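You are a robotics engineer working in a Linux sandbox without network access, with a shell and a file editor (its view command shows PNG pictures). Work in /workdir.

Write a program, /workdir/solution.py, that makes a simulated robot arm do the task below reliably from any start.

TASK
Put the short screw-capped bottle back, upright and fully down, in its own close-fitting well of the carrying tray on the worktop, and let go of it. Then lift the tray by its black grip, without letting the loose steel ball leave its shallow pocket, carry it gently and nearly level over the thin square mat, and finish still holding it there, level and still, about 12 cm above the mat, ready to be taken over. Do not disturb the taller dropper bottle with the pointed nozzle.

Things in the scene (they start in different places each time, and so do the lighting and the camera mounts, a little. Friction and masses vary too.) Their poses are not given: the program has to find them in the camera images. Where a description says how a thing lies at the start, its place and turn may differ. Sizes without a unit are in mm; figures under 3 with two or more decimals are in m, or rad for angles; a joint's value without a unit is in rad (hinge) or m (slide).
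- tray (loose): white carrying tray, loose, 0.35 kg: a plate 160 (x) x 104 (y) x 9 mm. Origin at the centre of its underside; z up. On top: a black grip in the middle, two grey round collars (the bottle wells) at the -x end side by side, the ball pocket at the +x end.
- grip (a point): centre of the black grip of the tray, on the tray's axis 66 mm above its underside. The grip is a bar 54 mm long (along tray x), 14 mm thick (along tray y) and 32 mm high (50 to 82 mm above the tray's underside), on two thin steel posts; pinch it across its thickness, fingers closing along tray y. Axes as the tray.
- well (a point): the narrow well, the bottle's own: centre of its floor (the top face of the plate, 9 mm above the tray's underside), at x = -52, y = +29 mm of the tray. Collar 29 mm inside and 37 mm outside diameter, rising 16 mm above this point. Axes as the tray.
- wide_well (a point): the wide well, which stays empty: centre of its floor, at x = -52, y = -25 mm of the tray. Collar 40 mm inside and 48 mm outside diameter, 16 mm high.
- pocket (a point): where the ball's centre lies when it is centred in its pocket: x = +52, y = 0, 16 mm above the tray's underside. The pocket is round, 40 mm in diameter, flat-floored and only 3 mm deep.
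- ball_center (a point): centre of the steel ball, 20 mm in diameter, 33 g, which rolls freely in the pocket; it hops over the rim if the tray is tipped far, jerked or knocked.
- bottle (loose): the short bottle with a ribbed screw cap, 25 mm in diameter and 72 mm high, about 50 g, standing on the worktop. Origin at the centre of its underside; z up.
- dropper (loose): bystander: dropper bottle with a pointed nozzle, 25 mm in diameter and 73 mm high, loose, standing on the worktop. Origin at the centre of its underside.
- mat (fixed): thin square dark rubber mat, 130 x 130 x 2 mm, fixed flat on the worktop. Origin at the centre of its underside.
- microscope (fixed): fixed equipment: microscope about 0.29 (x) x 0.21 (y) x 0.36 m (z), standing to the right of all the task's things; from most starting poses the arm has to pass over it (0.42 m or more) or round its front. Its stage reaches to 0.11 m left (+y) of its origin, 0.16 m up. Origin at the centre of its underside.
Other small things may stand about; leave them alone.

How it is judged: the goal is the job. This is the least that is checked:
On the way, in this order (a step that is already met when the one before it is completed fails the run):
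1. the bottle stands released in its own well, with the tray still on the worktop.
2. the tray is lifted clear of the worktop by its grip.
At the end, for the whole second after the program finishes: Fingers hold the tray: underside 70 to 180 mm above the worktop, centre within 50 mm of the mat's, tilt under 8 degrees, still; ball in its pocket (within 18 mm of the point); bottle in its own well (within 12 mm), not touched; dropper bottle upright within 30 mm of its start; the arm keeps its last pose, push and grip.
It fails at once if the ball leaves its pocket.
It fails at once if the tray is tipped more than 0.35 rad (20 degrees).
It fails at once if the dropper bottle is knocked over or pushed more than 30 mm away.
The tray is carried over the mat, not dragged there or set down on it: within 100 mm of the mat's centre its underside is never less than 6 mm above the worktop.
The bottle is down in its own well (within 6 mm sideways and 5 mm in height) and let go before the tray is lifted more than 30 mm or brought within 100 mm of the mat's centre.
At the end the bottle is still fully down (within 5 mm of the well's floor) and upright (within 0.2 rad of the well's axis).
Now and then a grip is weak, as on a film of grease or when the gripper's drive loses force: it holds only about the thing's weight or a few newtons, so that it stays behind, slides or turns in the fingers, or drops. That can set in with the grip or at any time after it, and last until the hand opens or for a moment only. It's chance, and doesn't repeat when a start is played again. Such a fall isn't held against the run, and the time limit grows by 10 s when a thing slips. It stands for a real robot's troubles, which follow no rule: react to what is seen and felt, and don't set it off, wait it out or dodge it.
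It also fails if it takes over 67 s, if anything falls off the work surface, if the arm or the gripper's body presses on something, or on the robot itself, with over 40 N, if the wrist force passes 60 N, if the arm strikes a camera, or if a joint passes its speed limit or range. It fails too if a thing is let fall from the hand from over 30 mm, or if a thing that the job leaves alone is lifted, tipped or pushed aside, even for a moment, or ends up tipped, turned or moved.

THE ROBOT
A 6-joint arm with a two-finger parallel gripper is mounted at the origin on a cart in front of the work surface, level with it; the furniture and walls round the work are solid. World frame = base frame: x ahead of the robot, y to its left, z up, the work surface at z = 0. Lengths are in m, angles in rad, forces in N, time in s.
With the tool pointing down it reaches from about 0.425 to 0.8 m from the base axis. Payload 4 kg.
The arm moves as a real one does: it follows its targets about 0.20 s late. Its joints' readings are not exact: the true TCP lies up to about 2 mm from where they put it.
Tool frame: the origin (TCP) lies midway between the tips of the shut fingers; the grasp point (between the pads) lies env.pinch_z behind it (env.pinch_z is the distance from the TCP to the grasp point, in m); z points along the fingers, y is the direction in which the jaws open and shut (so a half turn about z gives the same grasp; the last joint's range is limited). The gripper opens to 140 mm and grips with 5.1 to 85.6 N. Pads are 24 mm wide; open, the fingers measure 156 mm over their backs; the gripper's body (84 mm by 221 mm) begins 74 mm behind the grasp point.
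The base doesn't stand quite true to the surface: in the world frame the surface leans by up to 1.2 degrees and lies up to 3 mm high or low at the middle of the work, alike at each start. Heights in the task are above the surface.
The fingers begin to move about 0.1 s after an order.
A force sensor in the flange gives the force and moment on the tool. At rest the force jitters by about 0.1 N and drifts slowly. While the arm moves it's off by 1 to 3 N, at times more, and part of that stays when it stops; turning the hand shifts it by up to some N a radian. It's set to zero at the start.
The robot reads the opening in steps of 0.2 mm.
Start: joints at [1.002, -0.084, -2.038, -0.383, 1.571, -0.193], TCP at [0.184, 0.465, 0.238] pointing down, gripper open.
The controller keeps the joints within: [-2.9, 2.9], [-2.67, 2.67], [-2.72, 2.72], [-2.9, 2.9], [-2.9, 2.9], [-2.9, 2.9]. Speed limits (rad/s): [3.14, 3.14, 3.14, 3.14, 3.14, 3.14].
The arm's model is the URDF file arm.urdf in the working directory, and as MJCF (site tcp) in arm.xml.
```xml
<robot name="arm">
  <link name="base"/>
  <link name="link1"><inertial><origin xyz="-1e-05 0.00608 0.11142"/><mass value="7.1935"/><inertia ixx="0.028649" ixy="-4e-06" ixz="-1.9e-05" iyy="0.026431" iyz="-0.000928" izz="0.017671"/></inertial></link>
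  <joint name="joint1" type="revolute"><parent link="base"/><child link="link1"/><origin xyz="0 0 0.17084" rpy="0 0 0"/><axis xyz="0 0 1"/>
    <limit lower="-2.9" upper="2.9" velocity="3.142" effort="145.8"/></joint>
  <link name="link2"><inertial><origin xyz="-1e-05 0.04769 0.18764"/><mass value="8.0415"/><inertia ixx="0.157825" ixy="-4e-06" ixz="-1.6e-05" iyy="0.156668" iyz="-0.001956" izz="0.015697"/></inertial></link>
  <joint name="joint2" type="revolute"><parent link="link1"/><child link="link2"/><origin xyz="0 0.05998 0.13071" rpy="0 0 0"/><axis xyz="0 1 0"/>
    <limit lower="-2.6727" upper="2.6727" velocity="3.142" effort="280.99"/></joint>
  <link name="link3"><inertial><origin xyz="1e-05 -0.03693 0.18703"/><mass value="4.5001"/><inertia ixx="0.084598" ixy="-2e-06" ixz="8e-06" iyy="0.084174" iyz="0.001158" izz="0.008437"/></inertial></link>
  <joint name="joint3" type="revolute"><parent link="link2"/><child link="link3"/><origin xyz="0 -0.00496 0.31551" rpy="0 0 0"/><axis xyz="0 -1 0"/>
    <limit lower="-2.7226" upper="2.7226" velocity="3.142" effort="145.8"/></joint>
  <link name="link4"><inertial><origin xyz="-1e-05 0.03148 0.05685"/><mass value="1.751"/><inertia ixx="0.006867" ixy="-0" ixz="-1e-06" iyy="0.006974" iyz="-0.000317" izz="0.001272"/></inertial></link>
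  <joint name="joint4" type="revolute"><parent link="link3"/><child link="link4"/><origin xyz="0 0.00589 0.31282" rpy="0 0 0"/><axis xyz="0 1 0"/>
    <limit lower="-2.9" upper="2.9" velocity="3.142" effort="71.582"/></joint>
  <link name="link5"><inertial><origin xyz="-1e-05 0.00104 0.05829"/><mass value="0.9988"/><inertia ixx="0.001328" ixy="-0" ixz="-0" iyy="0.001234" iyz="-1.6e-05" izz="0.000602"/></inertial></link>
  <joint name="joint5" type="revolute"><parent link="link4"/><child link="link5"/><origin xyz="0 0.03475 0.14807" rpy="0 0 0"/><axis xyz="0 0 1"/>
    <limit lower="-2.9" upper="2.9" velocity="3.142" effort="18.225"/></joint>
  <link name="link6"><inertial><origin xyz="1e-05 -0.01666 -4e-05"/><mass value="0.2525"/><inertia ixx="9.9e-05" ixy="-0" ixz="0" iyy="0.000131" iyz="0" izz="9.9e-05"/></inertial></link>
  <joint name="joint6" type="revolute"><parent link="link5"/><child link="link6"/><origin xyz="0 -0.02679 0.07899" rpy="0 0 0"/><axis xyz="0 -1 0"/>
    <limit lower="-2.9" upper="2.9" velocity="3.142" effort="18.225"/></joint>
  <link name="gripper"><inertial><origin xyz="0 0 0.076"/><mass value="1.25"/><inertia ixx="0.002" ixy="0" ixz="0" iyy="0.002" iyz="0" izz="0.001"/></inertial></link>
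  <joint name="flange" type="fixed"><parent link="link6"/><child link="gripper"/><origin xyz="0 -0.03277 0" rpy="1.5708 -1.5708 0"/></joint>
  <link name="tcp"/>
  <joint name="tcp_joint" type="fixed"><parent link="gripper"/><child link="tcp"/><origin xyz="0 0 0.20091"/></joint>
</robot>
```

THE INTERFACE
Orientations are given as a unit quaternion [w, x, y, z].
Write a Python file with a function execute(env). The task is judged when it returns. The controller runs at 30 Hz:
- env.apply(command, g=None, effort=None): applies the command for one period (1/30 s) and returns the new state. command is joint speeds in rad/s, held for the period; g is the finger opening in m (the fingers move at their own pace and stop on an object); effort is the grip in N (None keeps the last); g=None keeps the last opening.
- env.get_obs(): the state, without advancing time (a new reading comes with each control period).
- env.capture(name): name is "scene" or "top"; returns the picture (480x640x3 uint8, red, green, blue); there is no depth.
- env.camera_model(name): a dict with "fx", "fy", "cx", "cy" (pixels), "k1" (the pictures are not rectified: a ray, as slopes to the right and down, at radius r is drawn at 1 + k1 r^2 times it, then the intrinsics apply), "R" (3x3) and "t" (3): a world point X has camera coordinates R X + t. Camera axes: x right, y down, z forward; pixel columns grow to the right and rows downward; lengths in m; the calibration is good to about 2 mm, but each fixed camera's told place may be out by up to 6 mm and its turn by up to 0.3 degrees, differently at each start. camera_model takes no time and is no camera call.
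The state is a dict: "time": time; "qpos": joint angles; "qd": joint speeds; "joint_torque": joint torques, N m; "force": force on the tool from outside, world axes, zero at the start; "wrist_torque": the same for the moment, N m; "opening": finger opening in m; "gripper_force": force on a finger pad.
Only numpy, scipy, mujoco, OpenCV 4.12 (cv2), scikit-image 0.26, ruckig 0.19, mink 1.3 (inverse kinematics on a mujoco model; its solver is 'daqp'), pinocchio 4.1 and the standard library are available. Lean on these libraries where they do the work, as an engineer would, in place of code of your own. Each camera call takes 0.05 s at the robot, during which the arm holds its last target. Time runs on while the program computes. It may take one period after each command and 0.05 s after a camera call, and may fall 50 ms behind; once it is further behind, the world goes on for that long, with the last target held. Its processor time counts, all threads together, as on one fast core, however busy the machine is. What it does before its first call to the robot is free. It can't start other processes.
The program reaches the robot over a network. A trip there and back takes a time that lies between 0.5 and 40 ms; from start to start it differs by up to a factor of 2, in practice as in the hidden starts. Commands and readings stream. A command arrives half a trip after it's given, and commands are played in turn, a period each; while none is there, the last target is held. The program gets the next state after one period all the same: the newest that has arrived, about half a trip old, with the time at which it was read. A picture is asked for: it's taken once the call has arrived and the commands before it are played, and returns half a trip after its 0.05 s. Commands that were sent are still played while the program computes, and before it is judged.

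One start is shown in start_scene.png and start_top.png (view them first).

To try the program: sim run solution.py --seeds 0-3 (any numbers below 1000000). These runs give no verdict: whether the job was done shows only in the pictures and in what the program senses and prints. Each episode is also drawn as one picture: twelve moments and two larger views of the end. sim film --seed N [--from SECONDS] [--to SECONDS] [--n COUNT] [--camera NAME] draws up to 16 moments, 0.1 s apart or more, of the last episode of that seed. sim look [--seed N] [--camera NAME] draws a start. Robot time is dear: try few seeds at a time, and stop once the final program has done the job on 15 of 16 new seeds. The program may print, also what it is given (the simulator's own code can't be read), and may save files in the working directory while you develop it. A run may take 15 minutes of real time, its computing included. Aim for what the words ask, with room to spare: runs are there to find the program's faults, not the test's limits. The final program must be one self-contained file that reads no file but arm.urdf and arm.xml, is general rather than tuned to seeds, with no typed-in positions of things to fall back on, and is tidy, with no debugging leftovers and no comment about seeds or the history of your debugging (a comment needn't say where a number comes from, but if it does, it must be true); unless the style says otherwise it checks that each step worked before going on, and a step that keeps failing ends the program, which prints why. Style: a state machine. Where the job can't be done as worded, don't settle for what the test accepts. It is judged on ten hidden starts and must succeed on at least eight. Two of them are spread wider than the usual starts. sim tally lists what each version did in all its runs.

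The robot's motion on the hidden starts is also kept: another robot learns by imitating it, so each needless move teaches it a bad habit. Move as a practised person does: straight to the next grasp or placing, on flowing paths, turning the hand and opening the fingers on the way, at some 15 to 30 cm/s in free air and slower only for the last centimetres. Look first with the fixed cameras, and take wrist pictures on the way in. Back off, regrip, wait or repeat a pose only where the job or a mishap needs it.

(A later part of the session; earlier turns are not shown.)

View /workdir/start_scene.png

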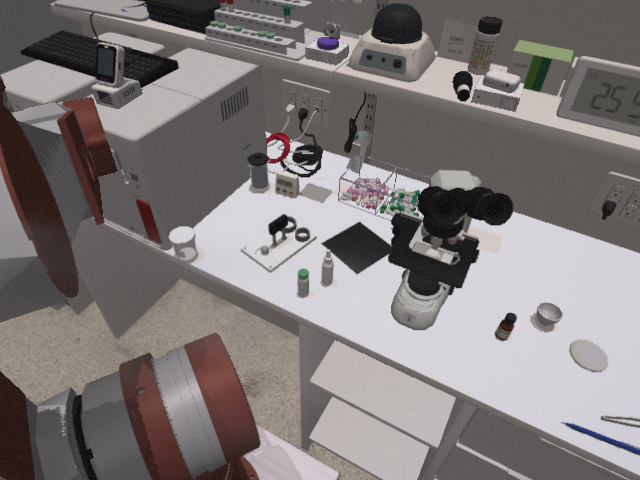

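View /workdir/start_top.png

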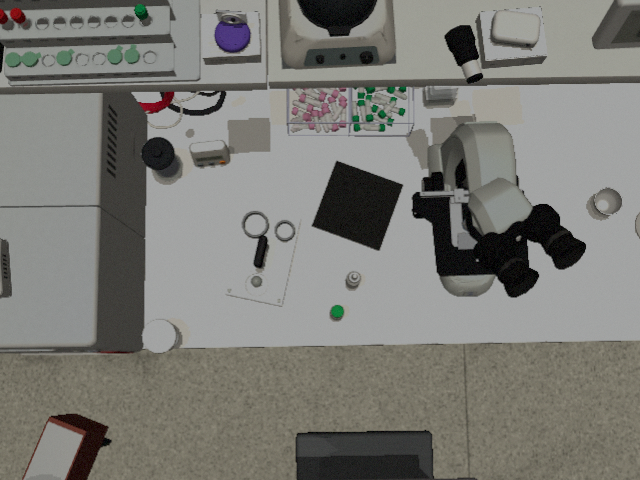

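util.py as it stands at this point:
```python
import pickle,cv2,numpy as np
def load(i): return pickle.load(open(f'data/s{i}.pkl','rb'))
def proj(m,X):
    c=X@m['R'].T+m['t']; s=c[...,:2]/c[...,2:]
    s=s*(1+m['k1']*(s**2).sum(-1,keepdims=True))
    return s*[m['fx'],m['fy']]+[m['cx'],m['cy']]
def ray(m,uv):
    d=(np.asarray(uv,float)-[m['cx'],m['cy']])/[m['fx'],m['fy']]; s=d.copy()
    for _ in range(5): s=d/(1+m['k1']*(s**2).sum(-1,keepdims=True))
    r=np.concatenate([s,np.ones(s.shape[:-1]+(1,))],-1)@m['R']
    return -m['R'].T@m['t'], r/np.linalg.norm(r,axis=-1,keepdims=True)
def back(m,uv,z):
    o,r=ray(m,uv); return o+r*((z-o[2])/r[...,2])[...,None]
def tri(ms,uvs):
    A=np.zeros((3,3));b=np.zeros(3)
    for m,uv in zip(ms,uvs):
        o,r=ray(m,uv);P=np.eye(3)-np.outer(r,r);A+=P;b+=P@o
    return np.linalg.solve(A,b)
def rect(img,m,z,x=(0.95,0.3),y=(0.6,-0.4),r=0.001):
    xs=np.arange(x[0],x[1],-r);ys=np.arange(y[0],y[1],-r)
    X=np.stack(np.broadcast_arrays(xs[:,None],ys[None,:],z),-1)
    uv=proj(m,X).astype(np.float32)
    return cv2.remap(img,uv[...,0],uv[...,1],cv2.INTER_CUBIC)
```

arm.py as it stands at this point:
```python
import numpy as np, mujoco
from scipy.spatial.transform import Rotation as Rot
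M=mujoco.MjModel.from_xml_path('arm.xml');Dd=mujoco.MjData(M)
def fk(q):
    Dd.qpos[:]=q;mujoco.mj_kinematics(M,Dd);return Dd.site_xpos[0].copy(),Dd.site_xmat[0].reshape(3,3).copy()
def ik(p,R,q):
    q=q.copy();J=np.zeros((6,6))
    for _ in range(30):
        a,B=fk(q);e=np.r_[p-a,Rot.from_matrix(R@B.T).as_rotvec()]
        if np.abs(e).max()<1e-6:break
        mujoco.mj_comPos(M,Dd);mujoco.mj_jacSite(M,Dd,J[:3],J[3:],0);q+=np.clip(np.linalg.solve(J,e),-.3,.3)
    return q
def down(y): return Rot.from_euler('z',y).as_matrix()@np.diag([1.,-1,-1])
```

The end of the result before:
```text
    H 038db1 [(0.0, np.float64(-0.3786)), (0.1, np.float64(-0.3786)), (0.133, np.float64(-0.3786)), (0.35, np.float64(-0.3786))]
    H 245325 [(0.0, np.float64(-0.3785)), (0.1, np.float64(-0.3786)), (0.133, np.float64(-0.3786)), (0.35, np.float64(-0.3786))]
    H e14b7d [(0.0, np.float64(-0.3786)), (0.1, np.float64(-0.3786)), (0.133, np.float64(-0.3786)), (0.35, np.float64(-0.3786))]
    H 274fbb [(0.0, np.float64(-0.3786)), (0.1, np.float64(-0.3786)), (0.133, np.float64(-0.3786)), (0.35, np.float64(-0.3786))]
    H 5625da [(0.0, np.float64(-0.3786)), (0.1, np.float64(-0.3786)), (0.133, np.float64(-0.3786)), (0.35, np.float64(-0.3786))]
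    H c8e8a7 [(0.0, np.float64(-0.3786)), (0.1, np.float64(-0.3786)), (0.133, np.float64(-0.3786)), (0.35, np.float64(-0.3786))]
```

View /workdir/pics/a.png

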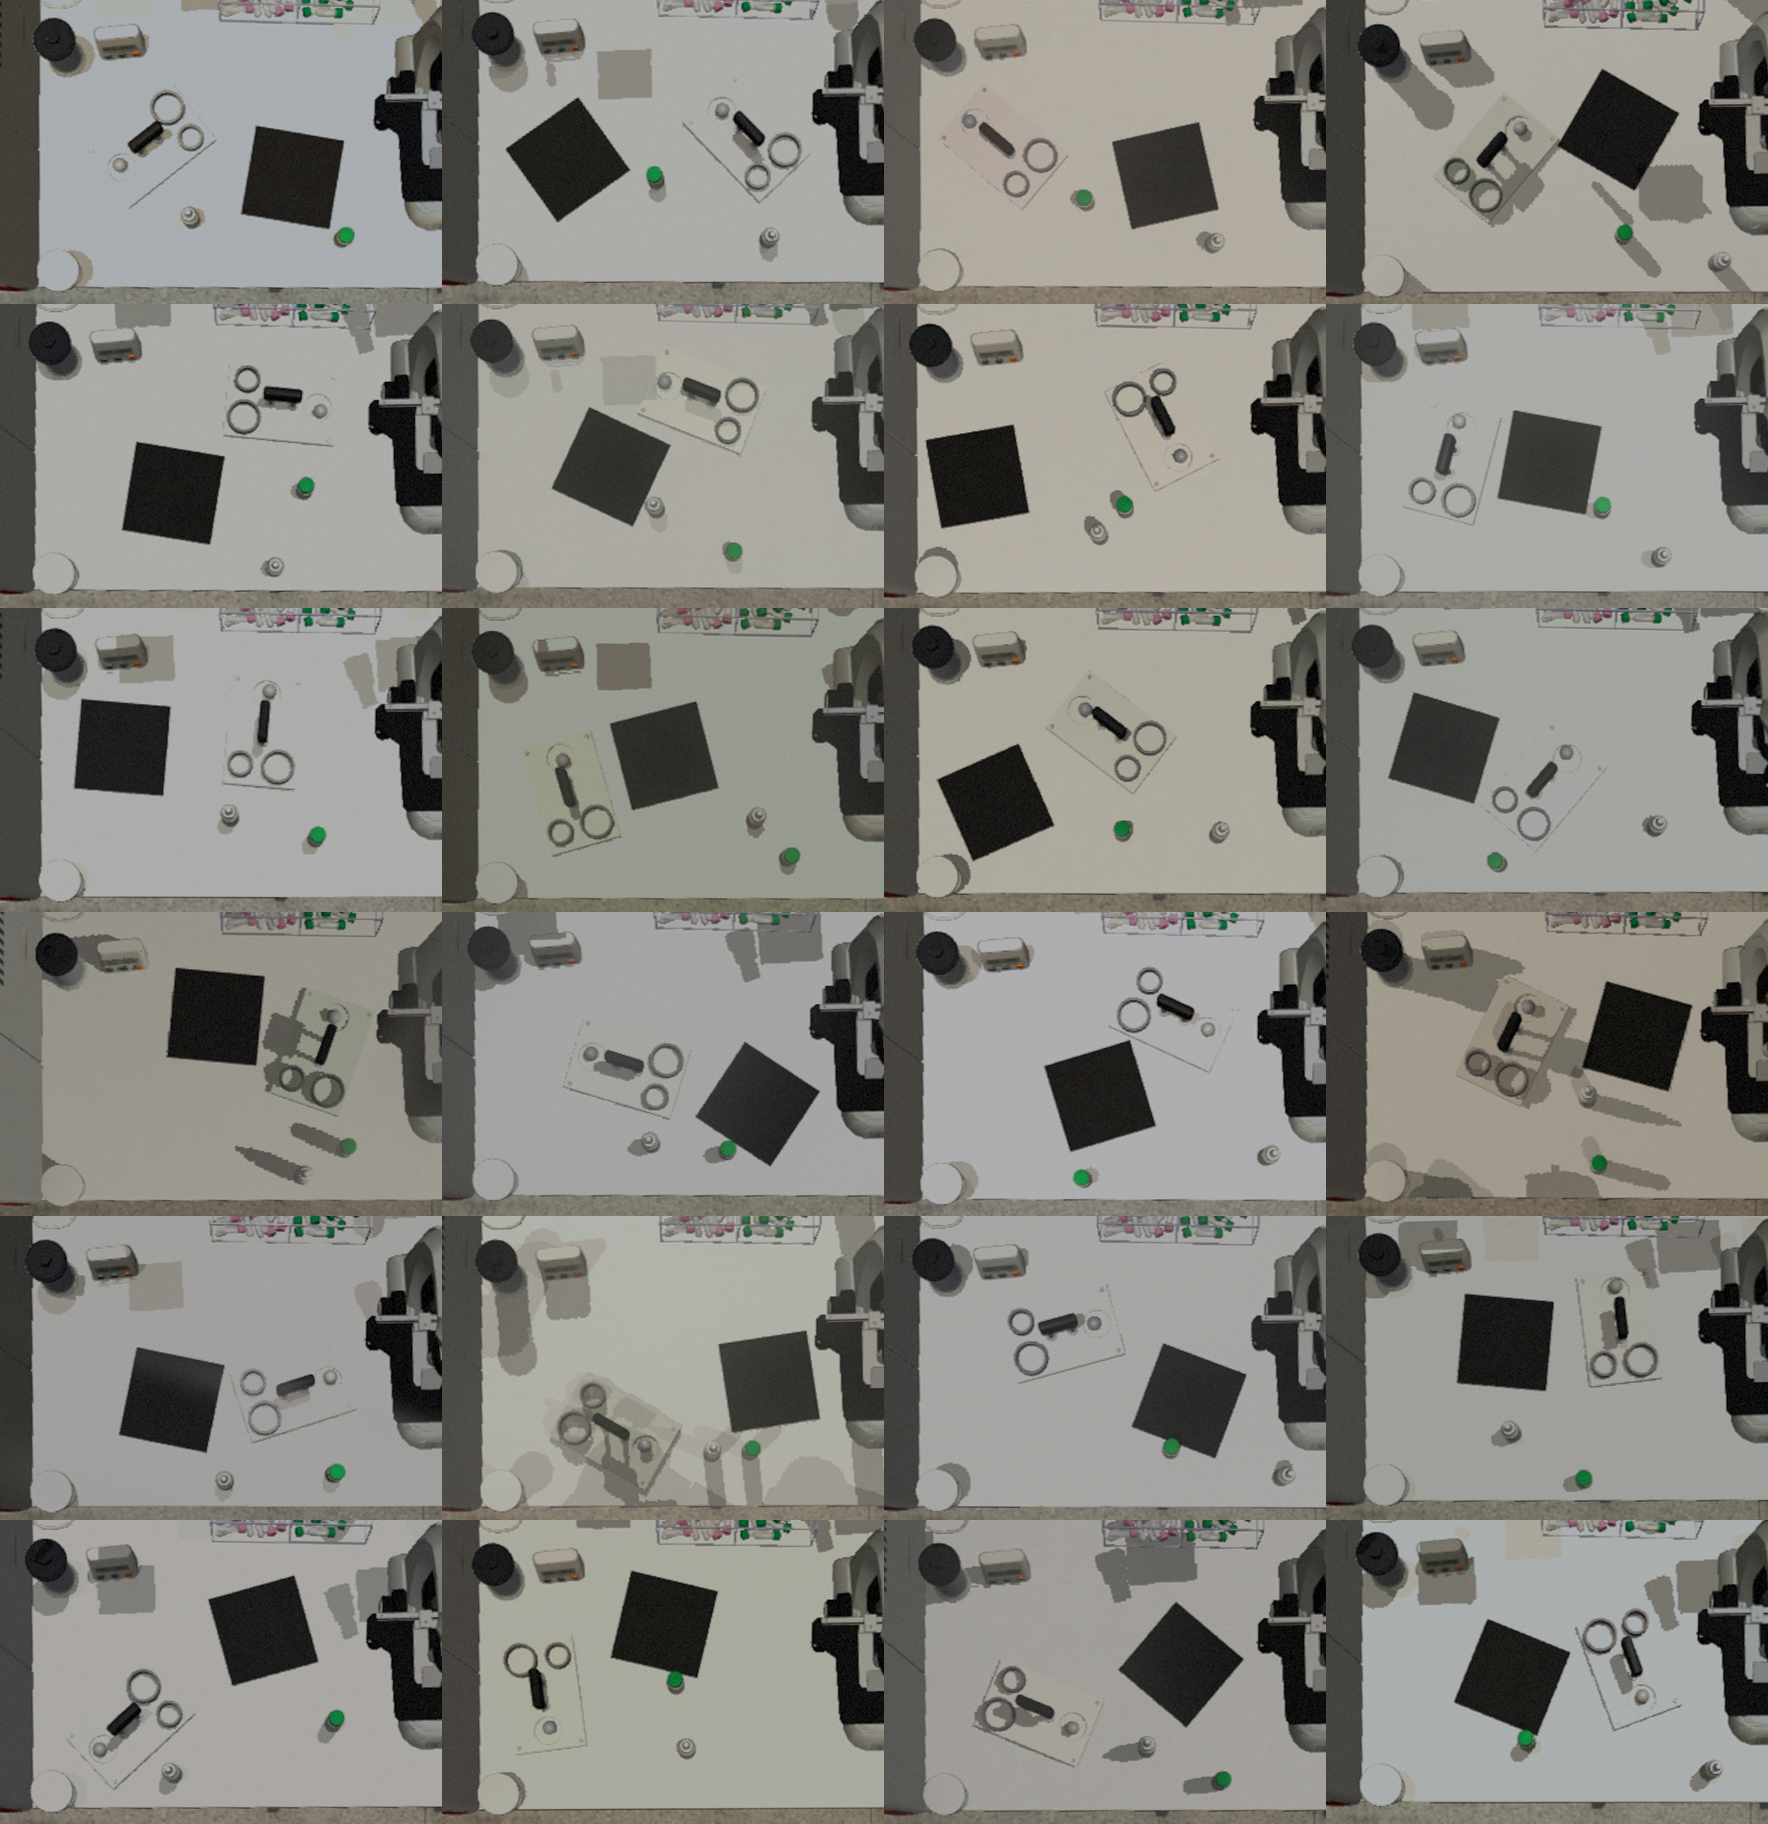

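```bash
cd /workdir; cat > t6.py <<'E'
from util import *
from arm import *
from scipy.optimize import least_squares
log,pics=pickle.load(open('data/p1.pkl','rb'))
np.set_printoptions(precision=2,suppress=True,linewidth=200)
Q=np.array([l[0] for l in log]);P=np.array([l[1]['qpos'] for l in log]);T=np.array([l[1]['time'] for l in log])
for k in range(len(Q)):
    if k>12 and np.abs(Q[k]-Q[k-8]).max()<1e-9 and (k+1==len(Q) or np.abs(Q[k]-Q[k+1]).max()>1e-9): print(k,(Q[k]-P[k])*1e3,log[k][1]['force'],log[k][1]['wrist_torque'])
for k in range(14): print(k,T[k],(Q[k]-pics[0]['obs']['qpos'])*1e3,(P[k]-pics[0]['obs']['qpos'])*1e3,log[k][1]['qd'][3])
E
python t6.py
```

```text
59 [-0.91  0.57 -0.13  4.61  0.   -0.15] [ 5.09 -2.51 -0.39] [-0.1  -0.17 -0.04]
149 [-0.03 -0.01 -0.07  4.72 -0.01 -0.06] [ 4.64 -2.53 -0.36] [-0.11 -0.16 -0.04]
194 [-0.05  0.02 -0.05  4.71  0.03  0.68] [ 6.37 -8.88 -0.26] [-0.33 -0.22 -0.11]
248 [-0.05  0.   -0.07  4.69 -0.01 -0.82] [-1.13  0.15 -0.05] [0.   0.05 0.01]
323 [-0.07  3.14 -1.05  1.81 -0.02  0.04] [-3.57 -0.12 -0.21] [-0.    0.14  0.01]
395 [-1.36  4.11  2.58  6.6   2.42 -0.12] [-30.37 -11.73  37.85] [-2.76  6.25 -0.03]
494 [-0.72  3.46 -1.56  0.95 -0.16  0.01] [-3.27  0.3  -0.13] [0.   0.14 0.  ]
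569 [-0.88  4.    3.41  8.37  1.4  -0.05] [-32.02   6.89  43.18] [1.59 6.78 0.  ]
668 [ 0.01  2.35 -0.23  3.45  0.02 -0.02] [ 6.65 -7.22  0.31] [-0.27 -0.23 -0.09]
735 [-0.43  2.28 -0.04  4.44  0.38 -0.08] [-5.2  -7.81 13.12] [-0.55  2.51 -0.09]
834 [ 0.08  2.44 -0.31  3.34 -0.14 -0.06] [-3.43  0.51  0.24] [0.02 0.11 0.  ]
901 [-0.56  2.34 -0.06  4.66  0.8  -0.09] [-14.42  -4.67  13.97] [-1.09  2.61 -0.02]
0 0.1333 [-0.06 -2.74 -6.25 -8.31  0.01  0.01] [ 0.03 -0.02  0.02 -0.02  0.01  0.05] 0.0009407348935560054
1 0.1667 [-0.43 -3.11 -6.68 -8.37  0.01  0.13] [-0.02 -0.02  0.    0.03 -0.    0.05] 0.0008767296037272831
2 0.2 [-1.4  -4.1  -7.81 -8.51  0.01  0.45] [-0.06 -0.2  -0.25 -0.56 -0.    0.02] -0.03898709184196574
3 0.2333 [-3.2  -5.92 -9.9  -8.78  0.01  1.05] [-0.03 -0.71 -0.83 -2.4  -0.04  0.03] -0.06441167073163863
4 0.2667 [ -6.03  -8.79 -13.18  -9.2    0.01   1.97] [-0.02 -1.46 -1.77 -4.66 -0.01  0.03] -0.06568940887338069
5 0.3 [-10.08 -12.84 -17.81  -9.77   0.01   3.26] [-0.23 -2.41 -3.08 -6.59  0.13  0.03] -0.05281863795070059
6 0.3333 [-15.46 -18.2  -23.9  -10.51   0.01   4.94] [-1.   -3.63 -4.87 -8.08  0.12  0.23] -0.038085640972992364
7 0.3667 [-22.31 -24.93 -31.53 -11.4    0.01   7.02] [-2.44 -5.3  -7.33 -9.26  0.11  0.85] -0.03199545783116868
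8 0.4 [-30.72 -33.07 -40.69 -12.42   0.01   9.47] [ -4.63  -7.61 -10.44 -10.3    0.18   1.63] -0.037558963912776265
9 0.4333 [-40.75 -42.62 -51.37 -13.55   0.01  12.27] [ -7.75 -10.8  -14.49 -11.37   0.22   2.66] -0.03156205791632456
10 0.4667 [-52.47 -53.55 -63.48 -14.74   0.01  15.36] [-11.94 -15.01 -19.51 -12.47   0.26   3.98] -0.037204259696945685
11 0.5 [-65.9  -65.77 -76.92 -15.95   0.01  18.68] [-17.33 -20.33 -25.65 -13.63   0.27   5.64] -0.035396737089330776
12 0.5333 [-81.05 -79.19 -91.54 -17.14   0.01  22.14] [-24.06 -26.87 -33.07 -14.8    0.25   7.61] -0.0344313282413065
13 0.5667 [ -97.92  -93.69 -107.15  -18.27    0.01   25.67] [-32.21 -34.64 -41.79 -16.01   0.3    9.82] -0.03524412645291622
```

```bash
cd /workdir; cat arm.py probe_base.py > p2.py; cat >> p2.py <<'E'
def execute(env):
    b=B(env);b.snap()
    b.move([.33,.22,.24],.5,1.3,g=.05);b.wait(.5);b.snap()
    for p,y,T in (([.44,.1,.13],.1,1.),([.44,.1,.28],.1,.8),([.44,-.01,.13],.9,1.),([.6,.1,.13],-.3,1.1),([.66,.2,.13],.3,.9),([.55,.27,.13],-2.2,1.8),([.45,.27,.13],-2.4,.8),([.45,.2,.13],.4,1.8)):
        b.move(p,y,T);b.wait(.5);b.snap()
    import hashlib
    h=hashlib.md5(b.pics[0]['top'].tobytes()).hexdigest()[:6];print(h)
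    pickle.dump((b.log,b.pics),open('data/p2_%s.pkl'%h,'wb'))
E
sim run p2.py --seeds 1,4,20,25
```

```text
seed 1: ran (17.32 s)
  peaks (forces smoothed over 0.04 s; joint_speed as a share of its limit): {'wrist_N': 1.65, 'joint_speed': 0.94}
  printed:
    47b5af
seed 4: ran (17.31 s)
  peaks (forces smoothed over 0.04 s; joint_speed as a share of its limit): {'wrist_N': 1.65, 'joint_speed': 0.94}
  printed:
    8d2bc1
seed 20: ran (17.31 s)
  peaks (forces smoothed over 0.04 s; joint_speed as a share of its limit): {'wrist_N': 1.65, 'joint_speed': 0.94}
  printed:
    d64d62
seed 25: ran (17.32 s)
  peaks (forces smoothed over 0.04 s; joint_speed as a share of its limit): {'wrist_N': 1.65, 'joint_speed': 0.94}
  printed:
    b297ed
seed 1 drawn, picture: /workdir/pics/film_37_1.png
seed 4 drawn, picture: /workdir/pics/film_37_4.png
seed 20 drawn, picture: /workdir/pics/film_37_20.png
seed 25 drawn, picture: /workdir/pics/film_37_25.png
4 run
```

```bash
cd /workdir; cat > mark.py <<'E'
from util import *
from arm import *
FACE_H=0.200; FACE_A=0.0245; FACE_B=0.1055
def sample(img,m,X):
    uv=proj(m,X).astype(np.float32)
    return cv2.remap(img,uv[...,0],uv[...,1],cv2.INTER_LINEAR,borderMode=cv2.BORDER_CONSTANT).astype(np.float32)
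def face_edges(img,m,t,R,reach=0.02):
    """returns pixel, axis, sign"""
    o=t-R[:,2]*FACE_H
    s=0.001;n=int(reach/s)
    xs=np.arange(-32-n,33+n)*s;ys=np.arange(-114-n,115+n)*s
    P=sample(img,m,o+xs[:,None,None]*R[:,0]+ys[None,:,None]*R[:,1])
    red=np.clip((P[...,0]-P[...,1])/(P[...,0]+P[...,1]+20),0,.25)
    grey=np.log(P[...,1]+10)
    X,Y=np.meshgrid(np.abs(np.arange(-32,33))*s,np.abs(np.arange(-114,115))*s,indexing='ij')
    d=np.maximum(X-FACE_A,Y-FACE_B)
    K=(((d>0)&(d<.002)&(Y>.06))*1.-((d<-.001)&(d>-.003)&(Y>.06))*1.).astype(np.float32)
    K*=np.where(Y-FACE_B>X-FACE_A,2,1).astype(np.float32)
    S=cv2.matchTemplate(red,K,cv2.TM_CCORR)
    i,j=np.unravel_index(S.argmax(),S.shape)
    o=o+(i-n)*s*R[:,0]+(j-n)*s*R[:,1]
    segs=[(0,sg,[sg*FACE_A,y*e]) for sg in (-1,1) for e in (-1,1) for y in np.arange(.058,.1,.008)]+[(1,sg,[x,sg*FACE_B]) for sg in (-1,1) for x in (-.016,-.008,0,.008,.016)]
    u=np.arange(-.007,.00401,.00025);v=np.linspace(-.0035,.0035,8);out=[]
    for ax,sg,c in segs:
        c=o+c[0]*R[:,0]+c[1]*R[:,1];nrm=sg*R[:,ax]
        p=sample(img,m,c+u[:,None,None]*nrm+v[None,:,None]*R[:,1-ax])
        inner=p[:12].reshape(-1,3);lv=inner.mean(0)
        if lv[1]<40 or inner[:,1].std()>.06*lv[1] or abs(lv[0]-lv[1])>.2*lv[1]: continue
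        p=p.mean(1);g=p[:,1]/lv[1]
        k=np.argmax(g<.72)
        if k<14 or k>len(u)-5: continue
        rr=p[k:k+8,0]/lv[0]/np.maximum(g[k:k+8],.05)
        if rr.max()<1.2: continue
        w=u[k-1]+(g[k-1]-.72)/(g[k-1]-g[k])*.00025
        out.append((*proj(m,c+w*nrm),ax,sg))
    return np.array(out).reshape(-1,4)
def resid(m,t,R,E,H=FACE_H,A=FACE_A,B=FACE_B):
    o,r=ray(m,E[:,:2]);c=t-R[:,2]*H
    X=(o+r*(((c-o)@R[:,2])/(r@R[:,2]))[:,None]-c)@R
    ax=E[:,2].astype(int)
    return X[np.arange(len(E)),ax]-E[:,3]*np.where(ax,B,A),X
def adjust(m,d):
    m=dict(m);c=-m['R'].T@m['t']+d[3:6];m['R']=m['R']@Rot.from_rotvec(d[:3]).as_matrix().T;m['t']=-m['R']@c;return m
E
cat > t7.py <<'E'
from mark import *
import glob
from scipy.optimize import least_squares
np.set_printoptions(precision=2,suppress=True,linewidth=200)
V=[]
for s,f in enumerate(['data/p1.pkl']+sorted(glob.glob('data/p2_*'))):
    log,pics=pickle.load(open(f,'rb'))
    for k,p in enumerate(pics):
        if s==0 and k>=6: continue
        t,R=fk(p['obs']['qpos']);E=face_edges(p['top'],p['top_m'],t,R)
        r,X=resid(p['top_m'],t,R,E)
        ax=E[:,2];J=np.c_[ax==0,ax==1,np.where(ax==0,-X[:,1],X[:,0]),(ax==0)*E[:,3],(ax==1)*E[:,3]]
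        c=np.linalg.lstsq(J,r,rcond=1e-4)[0]
        print(s,k,len(E),[(E[:,2:]==a).all(1).sum().item() for a in ([0,-1],[0,1],[1,-1],[1,1])],t,'shift',(R[:,:2]@c[:2])[:2]*1e3,'yaw,a,b',c[2:]*1e3,'rms %.2f'%(1e3*np.std(r-J@c)))
        V.append((s,k,p['top_m'],p['obs']['qpos'],E))
pickle.dump(V,open('data/V.pkl','wb'))
E
python t7.py
```

```text
0 0 16 [5, 6, 0, 5] [0.18 0.46 0.24] shift [2.52 1.67] yaw,a,b [11.14 -1.16  1.73] rms 0.05
0 1 34 [12, 12, 5, 5] [0.33 0.22 0.2 ] shift [3.32 0.22] yaw,a,b [ 9.52 -1.11 -0.91] rms 0.07
0 2 34 [12, 12, 5, 5] [0.43 0.24 0.11] shift [ 3.32 -0.15] yaw,a,b [10.31 -1.05 -0.78] rms 0.08
0 3 34 [12, 12, 5, 5] [0.43 0.24 0.11] shift [ 3.32 -0.19] yaw,a,b [10.17 -1.05 -0.81] rms 0.12
0 4 33 [11, 12, 5, 5] [0.43 0.24 0.11] shift [ 3.39 -0.27] yaw,a,b [ 9.4  -1.13 -0.79] rms 0.08
0 5 27 [6, 12, 4, 5] [0.43 0.24 0.11] shift [ 3.3  -0.24] yaw,a,b [ 9.85 -0.99 -0.94] rms 0.05
1 0 17 [6, 6, 0, 5] [0.18 0.46 0.24] shift [-1.58  3.61] yaw,a,b [10.12 -1.27 -2.8 ] rms 0.03
1 1 34 [12, 12, 5, 5] [0.33 0.22 0.24] shift [-4.19  4.8 ] yaw,a,b [ 6.13 -1.24 -1.34] rms 0.04
1 2 34 [12, 12, 5, 5] [0.44 0.1  0.13] shift [-5.12  5.72] yaw,a,b [ 6.52 -1.27 -1.35] rms 0.05
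1 3 34 [12, 12, 5, 5] [0.44 0.1  0.28] shift [-4.75  5.2 ] yaw,a,b [ 6.48 -1.28 -1.44] rms 0.03
1 4 24 [6, 11, 2, 5] [ 0.44 -0.01  0.13] shift [-5.28  6.4 ] yaw,a,b [ 6.   -1.23 -1.53] rms 0.03
1 5 34 [12, 12, 5, 5] [0.6  0.1  0.13] shift [-5.24  5.37] yaw,a,b [ 7.39 -1.24 -1.21] rms 0.05
1 6 34 [12, 12, 5, 5] [0.66 0.2  0.13] shift [-4.91  4.87] yaw,a,b [ 8.46 -1.21 -1.22] rms 0.04
1 7 31 [12, 9, 5, 5] [0.55 0.27 0.13] shift [-4.72  4.81] yaw,a,b [ 7.77 -1.16 -1.35] rms 0.04
1 8 33 [12, 11, 5, 5] [0.45 0.27 0.13] shift [-4.66  4.85] yaw,a,b [ 7.35 -1.19 -1.28] rms 0.10
1 9 34 [12, 12, 5, 5] [0.45 0.2  0.13] shift [-4.91  5.15] yaw,a,b [ 6.75 -1.24 -1.27] rms 0.05
2 0 11 [2, 4, 0, 5] [0.18 0.46 0.24] shift [-1.57 -0.08] yaw,a,b [13.25 -1.34 -1.43] rms 0.03
2 1 34 [12, 12, 5, 5] [0.33 0.22 0.24] shift [-4.3   0.94] yaw,a,b [10.82 -1.22 -1.6 ] rms 0.03
2 2 34 [12, 12, 5, 5] [0.44 0.1  0.13] shift [-6.32  1.37] yaw,a,b [10.97 -1.23 -1.52] rms 0.03
2 3 34 [12, 12, 5, 5] [0.44 0.1  0.28] shift [-5.78  1.35] yaw,a,b [11.08 -1.29 -1.69] rms 0.03
2 4 26 [6, 12, 3, 5] [ 0.44 -0.01  0.13] shift [-7.02  2.37] yaw,a,b [10.59 -1.2  -1.68] rms 0.03
2 5 34 [12, 12, 5, 5] [0.6  0.1  0.13] shift [-6.98  0.26] yaw,a,b [11.19 -1.26 -1.52] rms 0.04
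2 6 34 [12, 12, 5, 5] [0.66 0.2  0.13] shift [-6.45 -0.84] yaw,a,b [12.22 -1.24 -1.53] rms 0.06
2 7 32 [12, 10, 5, 5] [0.55 0.27 0.13] shift [-5.58 -0.62] yaw,a,b [12.24 -1.14 -1.62] rms 0.05
2 8 34 [12, 12, 5, 5] [0.45 0.27 0.13] shift [-5.15 -0.04] yaw,a,b [11.83 -1.17 -1.52] rms 0.09
2 9 34 [12, 12, 5, 5] [0.45 0.2  0.13] shift [-5.69  0.47] yaw,a,b [11.26 -1.2  -1.49] rms 0.06
3 0 17 [6, 6, 0, 5] [0.18 0.46 0.24] shift [-3.83 -4.83] yaw,a,b [ 5.53 -1.32 -1.79] rms 0.06
3 1 34 [12, 12, 5, 5] [0.33 0.22 0.24] shift [-4.91 -2.59] yaw,a,b [ 2.7  -1.18 -1.46] rms 0.08
3 2 34 [12, 12, 5, 5] [0.44 0.1  0.13] shift [-5.79 -1.56] yaw,a,b [ 3.15 -1.17 -1.33] rms 0.06
3 3 34 [12, 12, 5, 5] [0.44 0.1  0.28] shift [-5.3  -1.25] yaw,a,b [ 3.32 -1.2  -1.48] rms 0.05
3 4 26 [6, 12, 3, 5] [ 0.44 -0.01  0.13] shift [-5.5  -0.78] yaw,a,b [ 2.   -1.09 -1.47] rms 0.06
3 5 33 [12, 11, 5, 5] [0.6  0.1  0.13] shift [-6.19 -1.36] yaw,a,b [ 3.11 -1.14 -1.3 ] rms 0.05
3 6 34 [12, 12, 5, 5] [0.66 0.2  0.13] shift [-6.49 -1.9 ] yaw,a,b [ 3.67 -1.18 -1.36] rms 0.04
3 7 31 [12, 9, 5, 5] [0.55 0.27 0.13] shift [-6.23 -2.58] yaw,a,b [ 3.93 -1.03 -1.38] rms 0.08
3 8 28 [7, 11, 5, 5] [0.45 0.27 0.13] shift [-5.93 -2.9 ] yaw,a,b [ 3.96 -1.11 -1.3 ] rms 0.08
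3 9 34 [12, 12, 5, 5] [0.45 0.2  0.13] shift [-5.92 -2.29] yaw,a,b [ 2.91 -1.08 -1.31] rms 0.07
4 0 16 [5, 6, 0, 5] [0.18 0.46 0.24] shift [-2.72 -5.46] yaw,a,b [ 5.66 -1.2  -0.52] rms 0.04
4 1 32 [11, 11, 5, 5] [0.33 0.22 0.24] shift [-2.4  -5.38] yaw,a,b [ 3.74 -1.16 -0.77] rms 0.05
4 2 28 [11, 11, 1, 5] [0.44 0.1  0.13] shift [-2.59 -5.49] yaw,a,b [ 3.87 -1.04  0.07] rms 0.13
4 3 30 [11, 12, 2, 5] [0.44 0.1  0.28] shift [-2.01 -4.89] yaw,a,b [ 3.95 -1.04  0.  ] rms 0.13
4 4 26 [6, 12, 3, 5] [ 0.44 -0.01  0.13] shift [-2.37 -5.87] yaw,a,b [ 3.15 -0.67 -0.49] rms 0.05
4 5 34 [12, 12, 5, 5] [0.6  0.1  0.13] shift [-1.69 -5.82] yaw,a,b [ 3.31 -1.13 -0.72] rms 0.07
4 6 31 [11, 11, 4, 5] [0.66 0.2  0.13] shift [-1.37 -5.62] yaw,a,b [ 3.99 -1.16 -0.71] rms 0.06
4 7 30 [11, 10, 5, 4] [0.55 0.27 0.13] shift [-1.94 -5.58] yaw,a,b [ 4.5  -1.08 -0.87] rms 0.05
4 8 31 [11, 12, 5, 3] [0.45 0.27 0.13] shift [-2.42 -5.76] yaw,a,b [ 4.37 -1.14 -0.82] rms 0.11
4 9 31 [11, 11, 4, 5] [0.45 0.2  0.13] shift [-2.5  -5.76] yaw,a,b [ 3.91 -1.13 -0.73] rms 0.07
```

```bash
cd /workdir; cat > t8.py <<'E'
from mark import *
from scipy.optimize import least_squares
np.set_printoptions(precision=2,suppress=True,linewidth=200)
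V=pickle.load(open('data/V.pkl','rb'))
ns=max(v[0] for v in V)+1
def run(skip0,gj,gi,gs):
    sg=np.r_[.01,.003,.003,[gj]*6,gi*.01,gi*.01,[gs]*3,.001,.001]; ng=len(sg)
    sc=np.r_[[.002]*3,[.003]*3]
    def f(x,det=False):
        g=x[:ng]*sg;out=[]
        for s,k,m,q,E in V:
            if k==0 and skip0: continue
            m=adjust(m,x[ng+6*s:ng+6*s+6]*sc);m['fx']*=1+g[9];m['fy']*=1+g[9];m['k1']+=g[10]
            dq=g[3:9].copy()
            Dd.qpos[:]=q;mujoco.mj_forward(M,Dd);tau=Dd.qfrc_bias
            dq[1:3]-=g[11:13]*tau[1:3]/50
            if k==0: dq[3]+=g[13]
            t,R=fk(q+dq);t=t+R[:,:2]@g[14:16]
            r=resid(m,t,R,E,FACE_H+g[0],FACE_A+g[1],FACE_B+g[2])[0]
            out.append(r/.0002)
            if det: print('  ',s,k,'%.2f'%(1e3*np.sqrt(np.mean(r**2))),end='')
        return np.r_[np.concatenate(out),x]
    r=least_squares(f,np.zeros(ng+6*ns),loss='soft_l1')
    print(skip0,gj,gi,gs,'cost %.1f'%r.cost,'rms',np.std(r.fun[:-len(r.x)])*.2);print(' glob',r.x[:ng]*sg*1e3);print(' sd  ',np.sqrt(np.diag(np.linalg.inv(r.jac.T@r.jac)))[:ng]*sg*1e3);print(r.x[ng:].reshape(-1,6)*sc*1e3)
    f(r.x,True);print()
run(1,.005,1e-6,1e-9);run(1,.005,1,1e-9);run(1,.005,1,.003);run(0,.005,1,.003)
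E
python t8.py
```

```text
1 0.005 1e-06 1e-09 cost 195.0 rms 0.12095749557507074
 glob [-0.21 -1.1  -1.02 -1.69 -2.91 -5.21  2.12  3.52  4.03 -0.   -0.   -0.   -0.    0.   -0.03  0.01]
 sd   [2.01 0.01 0.02 1.4  0.77 0.23 1.19 0.76 0.21 0.   0.   0.   0.   0.   0.01 0.02]
[[-1.07  0.74  3.8  -3.33  0.19 -2.99]
 [-3.57  0.13  0.33  3.39 -2.56  1.  ]
 [-0.4  -1.83  5.05  2.38 -1.92  3.41]
 [ 1.65 -1.44 -2.98  2.4  -0.28  2.04]
 [ 4.46 -0.45 -1.79  0.81  0.59 -5.57]]
   0 1 0.08   0 2 0.09   0 3 0.12   0 4 0.11   0 5 0.09   1 1 0.09   1 2 0.10   1 3 0.09   1 4 0.07   1 5 0.07   1 6 0.06   1 7 0.08   1 8 0.12   1 9 0.09   2 1 0.04   2 2 0.04   2 3 0.03   2 4 0.05   2 5 0.04   2 6 0.06   2 7 0.09   2 8 0.11   2 9 0.07   3 1 0.10   3 2 0.08   3 3 0.08   3 4 0.12   3 5 0.11   3 6 0.09   3 7 0.18   3 8 0.17   3 9 0.15   4 1 0.12   4 2 0.29   4 3 0.30   4 4 0.27   4 5 0.12   4 6 0.11   4 7 0.11   4 8 0.15   4 9 0.12
1 0.005 1 1e-09 cost 194.0 rms 0.12028449083580671
 glob [ 0.18 -1.1  -1.02 -1.73 -2.87 -5.12  2.38  4.01  3.91 -0.27 -3.9   0.   -0.   -0.   -0.02  0.01]
 sd   [2.41 0.01 0.02 1.4  0.8  0.3  1.39 0.85 0.23 1.51 2.79 0.   0.   0.   0.01 0.02]
[[-0.97  0.65  3.8  -3.34  0.11 -3.16]
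 [-3.62  0.08  0.33  3.41 -2.51  0.91]
 [-0.44 -1.92  5.04  2.37 -1.87  3.3 ]
 [ 1.61 -1.51 -2.99  2.41 -0.24  1.93]
 [ 4.43 -0.54 -1.79  0.8   0.63 -5.68]]
   0 1 0.08   0 2 0.09   0 3 0.12   0 4 0.11   0 5 0.09   1 1 0.08   1 2 0.10   1 3 0.09   1 4 0.07   1 5 0.06   1 6 0.06   1 7 0.08   1 8 0.12   1 9 0.09   2 1 0.04   2 2 0.04   2 3 0.03   2 4 0.05   2 5 0.04   2 6 0.06   2 7 0.09   2 8 0.11   2 9 0.07   3 1 0.10   3 2 0.08   3 3 0.07   3 4 0.12   3 5 0.11   3 6 0.09   3 7 0.18   3 8 0.18   3 9 0.14   4 1 0.11   4 2 0.29   4 3 0.30   4 4 0.27   4 5 0.12   4 6 0.10   4 7 0.11   4 8 0.15   4 9 0.12
1 0.005 1 0.003 cost 192.7 rms 0.1197931255578675
 glob [-1.52 -1.11 -1.04 -1.77 -3.55 -5.65  1.81  3.75  3.92  1.67 -2.64  1.32  0.12  0.   -0.02  0.01]
 sd   [2.98 0.01 0.02 1.4  0.99 0.94 1.53 0.86 0.23 2.36 2.91 0.99 2.56 3.   0.02 0.02]
[[-0.97  0.98  3.81 -3.42  0.06 -3.1 ]
 [-3.66  0.41  0.33  3.38 -2.5   0.87]
 [-0.47 -1.53  5.05  2.35 -1.87  3.27]
 [ 1.58 -1.14 -2.98  2.38 -0.22  1.94]
 [ 4.41 -0.19 -1.78  0.77  0.63 -5.68]]
   0 1 0.08   0 2 0.09   0 3 0.12   0 4 0.11   0 5 0.09   1 1 0.08   1 2 0.11   1 3 0.09   1 4 0.08   1 5 0.06   1 6 0.06   1 7 0.08   1 8 0.12   1 9 0.10   2 1 0.04   2 2 0.04   2 3 0.03   2 4 0.06   2 5 0.04   2 6 0.06   2 7 0.09   2 8 0.11   2 9 0.07   3 1 0.10   3 2 0.07   3 3 0.08   3 4 0.12   3 5 0.11   3 6 0.09   3 7 0.18   3 8 0.18   3 9 0.14   4 1 0.11   4 2 0.28   4 3 0.30   4 4 0.26   4 5 0.12   4 6 0.10   4 7 0.11   4 8 0.15   4 9 0.12
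0 0.005 1 0.003 cost 205.4 rms 0.12023293169091409
 glob [-0.37 -1.11 -1.05 -1.64 -2.4  -4.95  1.74  3.04  4.13  0.49 -0.05  0.62  1.63 -0.61 -0.02  0.01]
 sd   [2.97 0.01 0.02 1.4  0.9  0.97 1.51 0.8  0.21 2.35 2.16 0.96 2.74 0.74 0.01 0.02]
[[-0.86  1.12  3.81 -3.06 -0.03 -3.57]
 [-3.65  0.9   0.37  4.09 -2.5   0.53]
 [-0.5  -0.88  5.07  3.23 -1.82  3.11]
 [ 1.51 -0.4  -2.98  3.34 -0.14  1.85]
 [ 4.28  0.29 -1.78  1.49  0.78 -6.05]]
   0 0 0.08   0 1 0.08   0 2 0.09   0 3 0.12   0 4 0.11   0 5 0.09   1 0 0.14   1 1 0.08   1 2 0.10   1 3 0.08   1 4 0.07   1 5 0.06   1 6 0.06   1 7 0.08   1 8 0.12   1 9 0.09   2 0 0.06   2 1 0.04   2 2 0.04   2 3 0.03   2 4 0.05   2 5 0.05   2 6 0.07   2 7 0.09   2 8 0.11   2 9 0.07   3 0 0.10   3 1 0.10   3 2 0.09   3 3 0.09   3 4 0.12   3 5 0.12   3 6 0.09   3 7 0.19   3 8 0.18   3 9 0.15   4 0 0.11   4 1 0.12   4 2 0.28   4 3 0.30   4 4 0.27   4 5 0.12   4 6 0.10   4 7 0.11   4 8 0.15   4 9 0.12
```

```bash
cd /workdir; cat > vis0.py <<'E'
from util import *
X0,X1,Y0,Y1=0.37,0.77,-0.12,0.42
def plan(img,m,z,r=0.0015):
    xs=np.arange(X0,X1,r);ys=np.arange(Y0,Y1,r)
    X=np.stack(np.broadcast_arrays(xs[:,None],ys[None,:],z),-1)
    uv=proj(m,X).astype(np.float32)
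    return cv2.remap(img,uv[...,0],uv[...,1],cv2.INTER_LINEAR),X
def ringk(R,r=0.0015):
    a=np.arange(-22,23)*r;d=np.abs(np.hypot(*np.meshgrid(a,a))-R)
    i=np.clip((0.0028-d)/r,0,1);o=np.clip((.002-np.abs(d-.006))/r,0,1)
    return (o/o.sum()-i/i.sum()).astype(np.float32)
def at(img,m,X):
    uv=proj(m,X).astype(np.float32);return cv2.remap(img,uv[...,0],uv[...,1],cv2.INTER_LINEAR)
def coarse(img,m):
    L=np.log(img.astype(np.float32).mean(2)+25)
    P,X=plan(L,m,.019)
    P=-np.minimum(cv2.morphologyEx(P,cv2.MORPH_BLACKHAT,cv2.getStructuringElement(cv2.MORPH_ELLIPSE,(9,9))),.3)
    W=cv2.filter2D(P,-1,ringk(.022));N=cv2.filter2D(P,-1,ringk(.0165))
    pk=np.argwhere(W==cv2.dilate(W,np.ones((7,7))));pk=pk[np.argsort(-W[tuple(pk.T)])[:12]]
    best=[]
    a=np.radians(np.arange(0,360,2.));c,s=np.cos(a),np.sin(a)
    for i,j in pk:
        w=X[i,j];ex=np.c_[c,s,0*c];ey=np.c_[-s,c,0*c]
        n=w+.054*ey;o=w+.052*ex+.025*ey;o[:,2]=.08
        sn=cv2.remap(N,((n[:,1]-Y0)/.0015).astype(np.float32)[None],((n[:,0]-X0)/.0015).astype(np.float32)[None],cv2.INTER_LINEAR)[0]
        g=at(L,m,o[:,None]+np.linspace(-.02,.02,7)[None,:,None]*ex[:,None]).max(1)
        sg=np.clip(np.median(L[150:340,170:420])-g,0,.6)
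        sc=W[i,j]+sn+.3*sg;k=sc.argmax();best.append((sc[k],W[i,j],sn[k],sg[k],o[k,0],o[k,1],a[k]))
    best.sort(reverse=True);return np.array(best)
if __name__=='__main__':
    np.set_printoptions(precision=3,suppress=True,linewidth=200)
    ims=[]
    for i in range(32):
        d=load(i);b=coarse(d['top'],d['top_m']);print(i,b[0],b[1,0].round(3))
        x,y,a=b[0,4:];uv=proj(d['top_m'],np.array([x-.052*np.cos(a),y-.052*np.sin(a),.02])).astype(int)
        ims.append(cv2.resize(np.clip(d['top'][uv[1]-33:uv[1]+33,uv[0]-33:uv[0]+33,::-1]*1.3,0,255).astype(np.uint8),(330,330),interpolation=cv2.INTER_CUBIC))
    cv2.imwrite('pics/a.png',np.vstack([np.hstack(ims[i:i+6]) for i in range(0,30,6)]))
E
python vis0.py
```

View /workdir/pics/a.png

```text
0 [0.704 0.263 0.261 0.6   0.584 0.219 5.62 ] 0.259
1 [0.697 0.251 0.266 0.6   0.59  0.057 1.571] 0.29
2 [0.629 0.223 0.225 0.6   0.532 0.271 6.178] 0.271
3 [0.722 0.277 0.265 0.6   0.593 0.082 4.154] 0.28
4 [0.712 0.265 0.267 0.6   0.553 0.21  5.934] 0.269
5 [0.701 0.263 0.258 0.6   0.496 0.093 5.725] 0.261
6 [0.694 0.257 0.257 0.6   0.598 0.243 0.   ] 0.245
7 [0.728 0.282 0.265 0.6   0.508 0.037 0.838] 0.283
8 [0.679 0.252 0.247 0.6   0.587 0.261 2.234] 0.258
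9 [0.682 0.253 0.249 0.6   0.599 0.039 0.768] 0.259
10 [0.729 0.277 0.272 0.6   0.587 0.308 0.873] 0.233
11 [0.659 0.234 0.245 0.6   0.57  0.232 5.585] 0.259
12 [0.72  0.267 0.273 0.6   0.652 0.073 4.608] 0.276
13 [0.718 0.274 0.264 0.6   0.659 0.104 1.187] 0.262
14 [0.702 0.268 0.254 0.6   0.622 0.079 3.595] 0.288
15 [0.689 0.252 0.257 0.6   0.569 0.297 6.039] 0.243
16 [0.708 0.265 0.263 0.6   0.62  0.099 6.213] 0.282
17 [0.702 0.262 0.259 0.6   0.532 0.292 0.279] 0.225
18 [0.696 0.266 0.25  0.6   0.617 0.153 0.942] 0.276
19 [0.733 0.278 0.275 0.6   0.541 0.164 5.585] 0.329
20 [0.534 0.181 0.173 0.6   0.597 0.017 5.969] 0.242
21 [0.705 0.267 0.258 0.6   0.572 0.213 1.292] 0.28
22 [0.716 0.273 0.262 0.6   0.648 0.061 4.294] 0.261
23 [0.593 0.201 0.212 0.6   0.612 0.208 5.829] 0.282
24 [0.623 0.218 0.224 0.6   0.543 0.056 5.027] 0.278
25 [0.494 0.165 0.148 0.6   0.486 0.229 4.189] 0.229
26 [0.727 0.278 0.27  0.6   0.629 0.221 4.992] 0.248
27 [0.691 0.26  0.251 0.6   0.636 0.057 0.14 ] 0.248
28 [0.688 0.256 0.252 0.6   0.501 0.292 2.304] 0.306
29 [0.711 0.264 0.266 0.6   0.545 0.331 3.281] 0.275
30 [0.612 0.219 0.213 0.6   0.519 0.254 4.328] 0.256
31 [0.67  0.25  0.24  0.6   0.586 0.043 3.491] 0.257
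```

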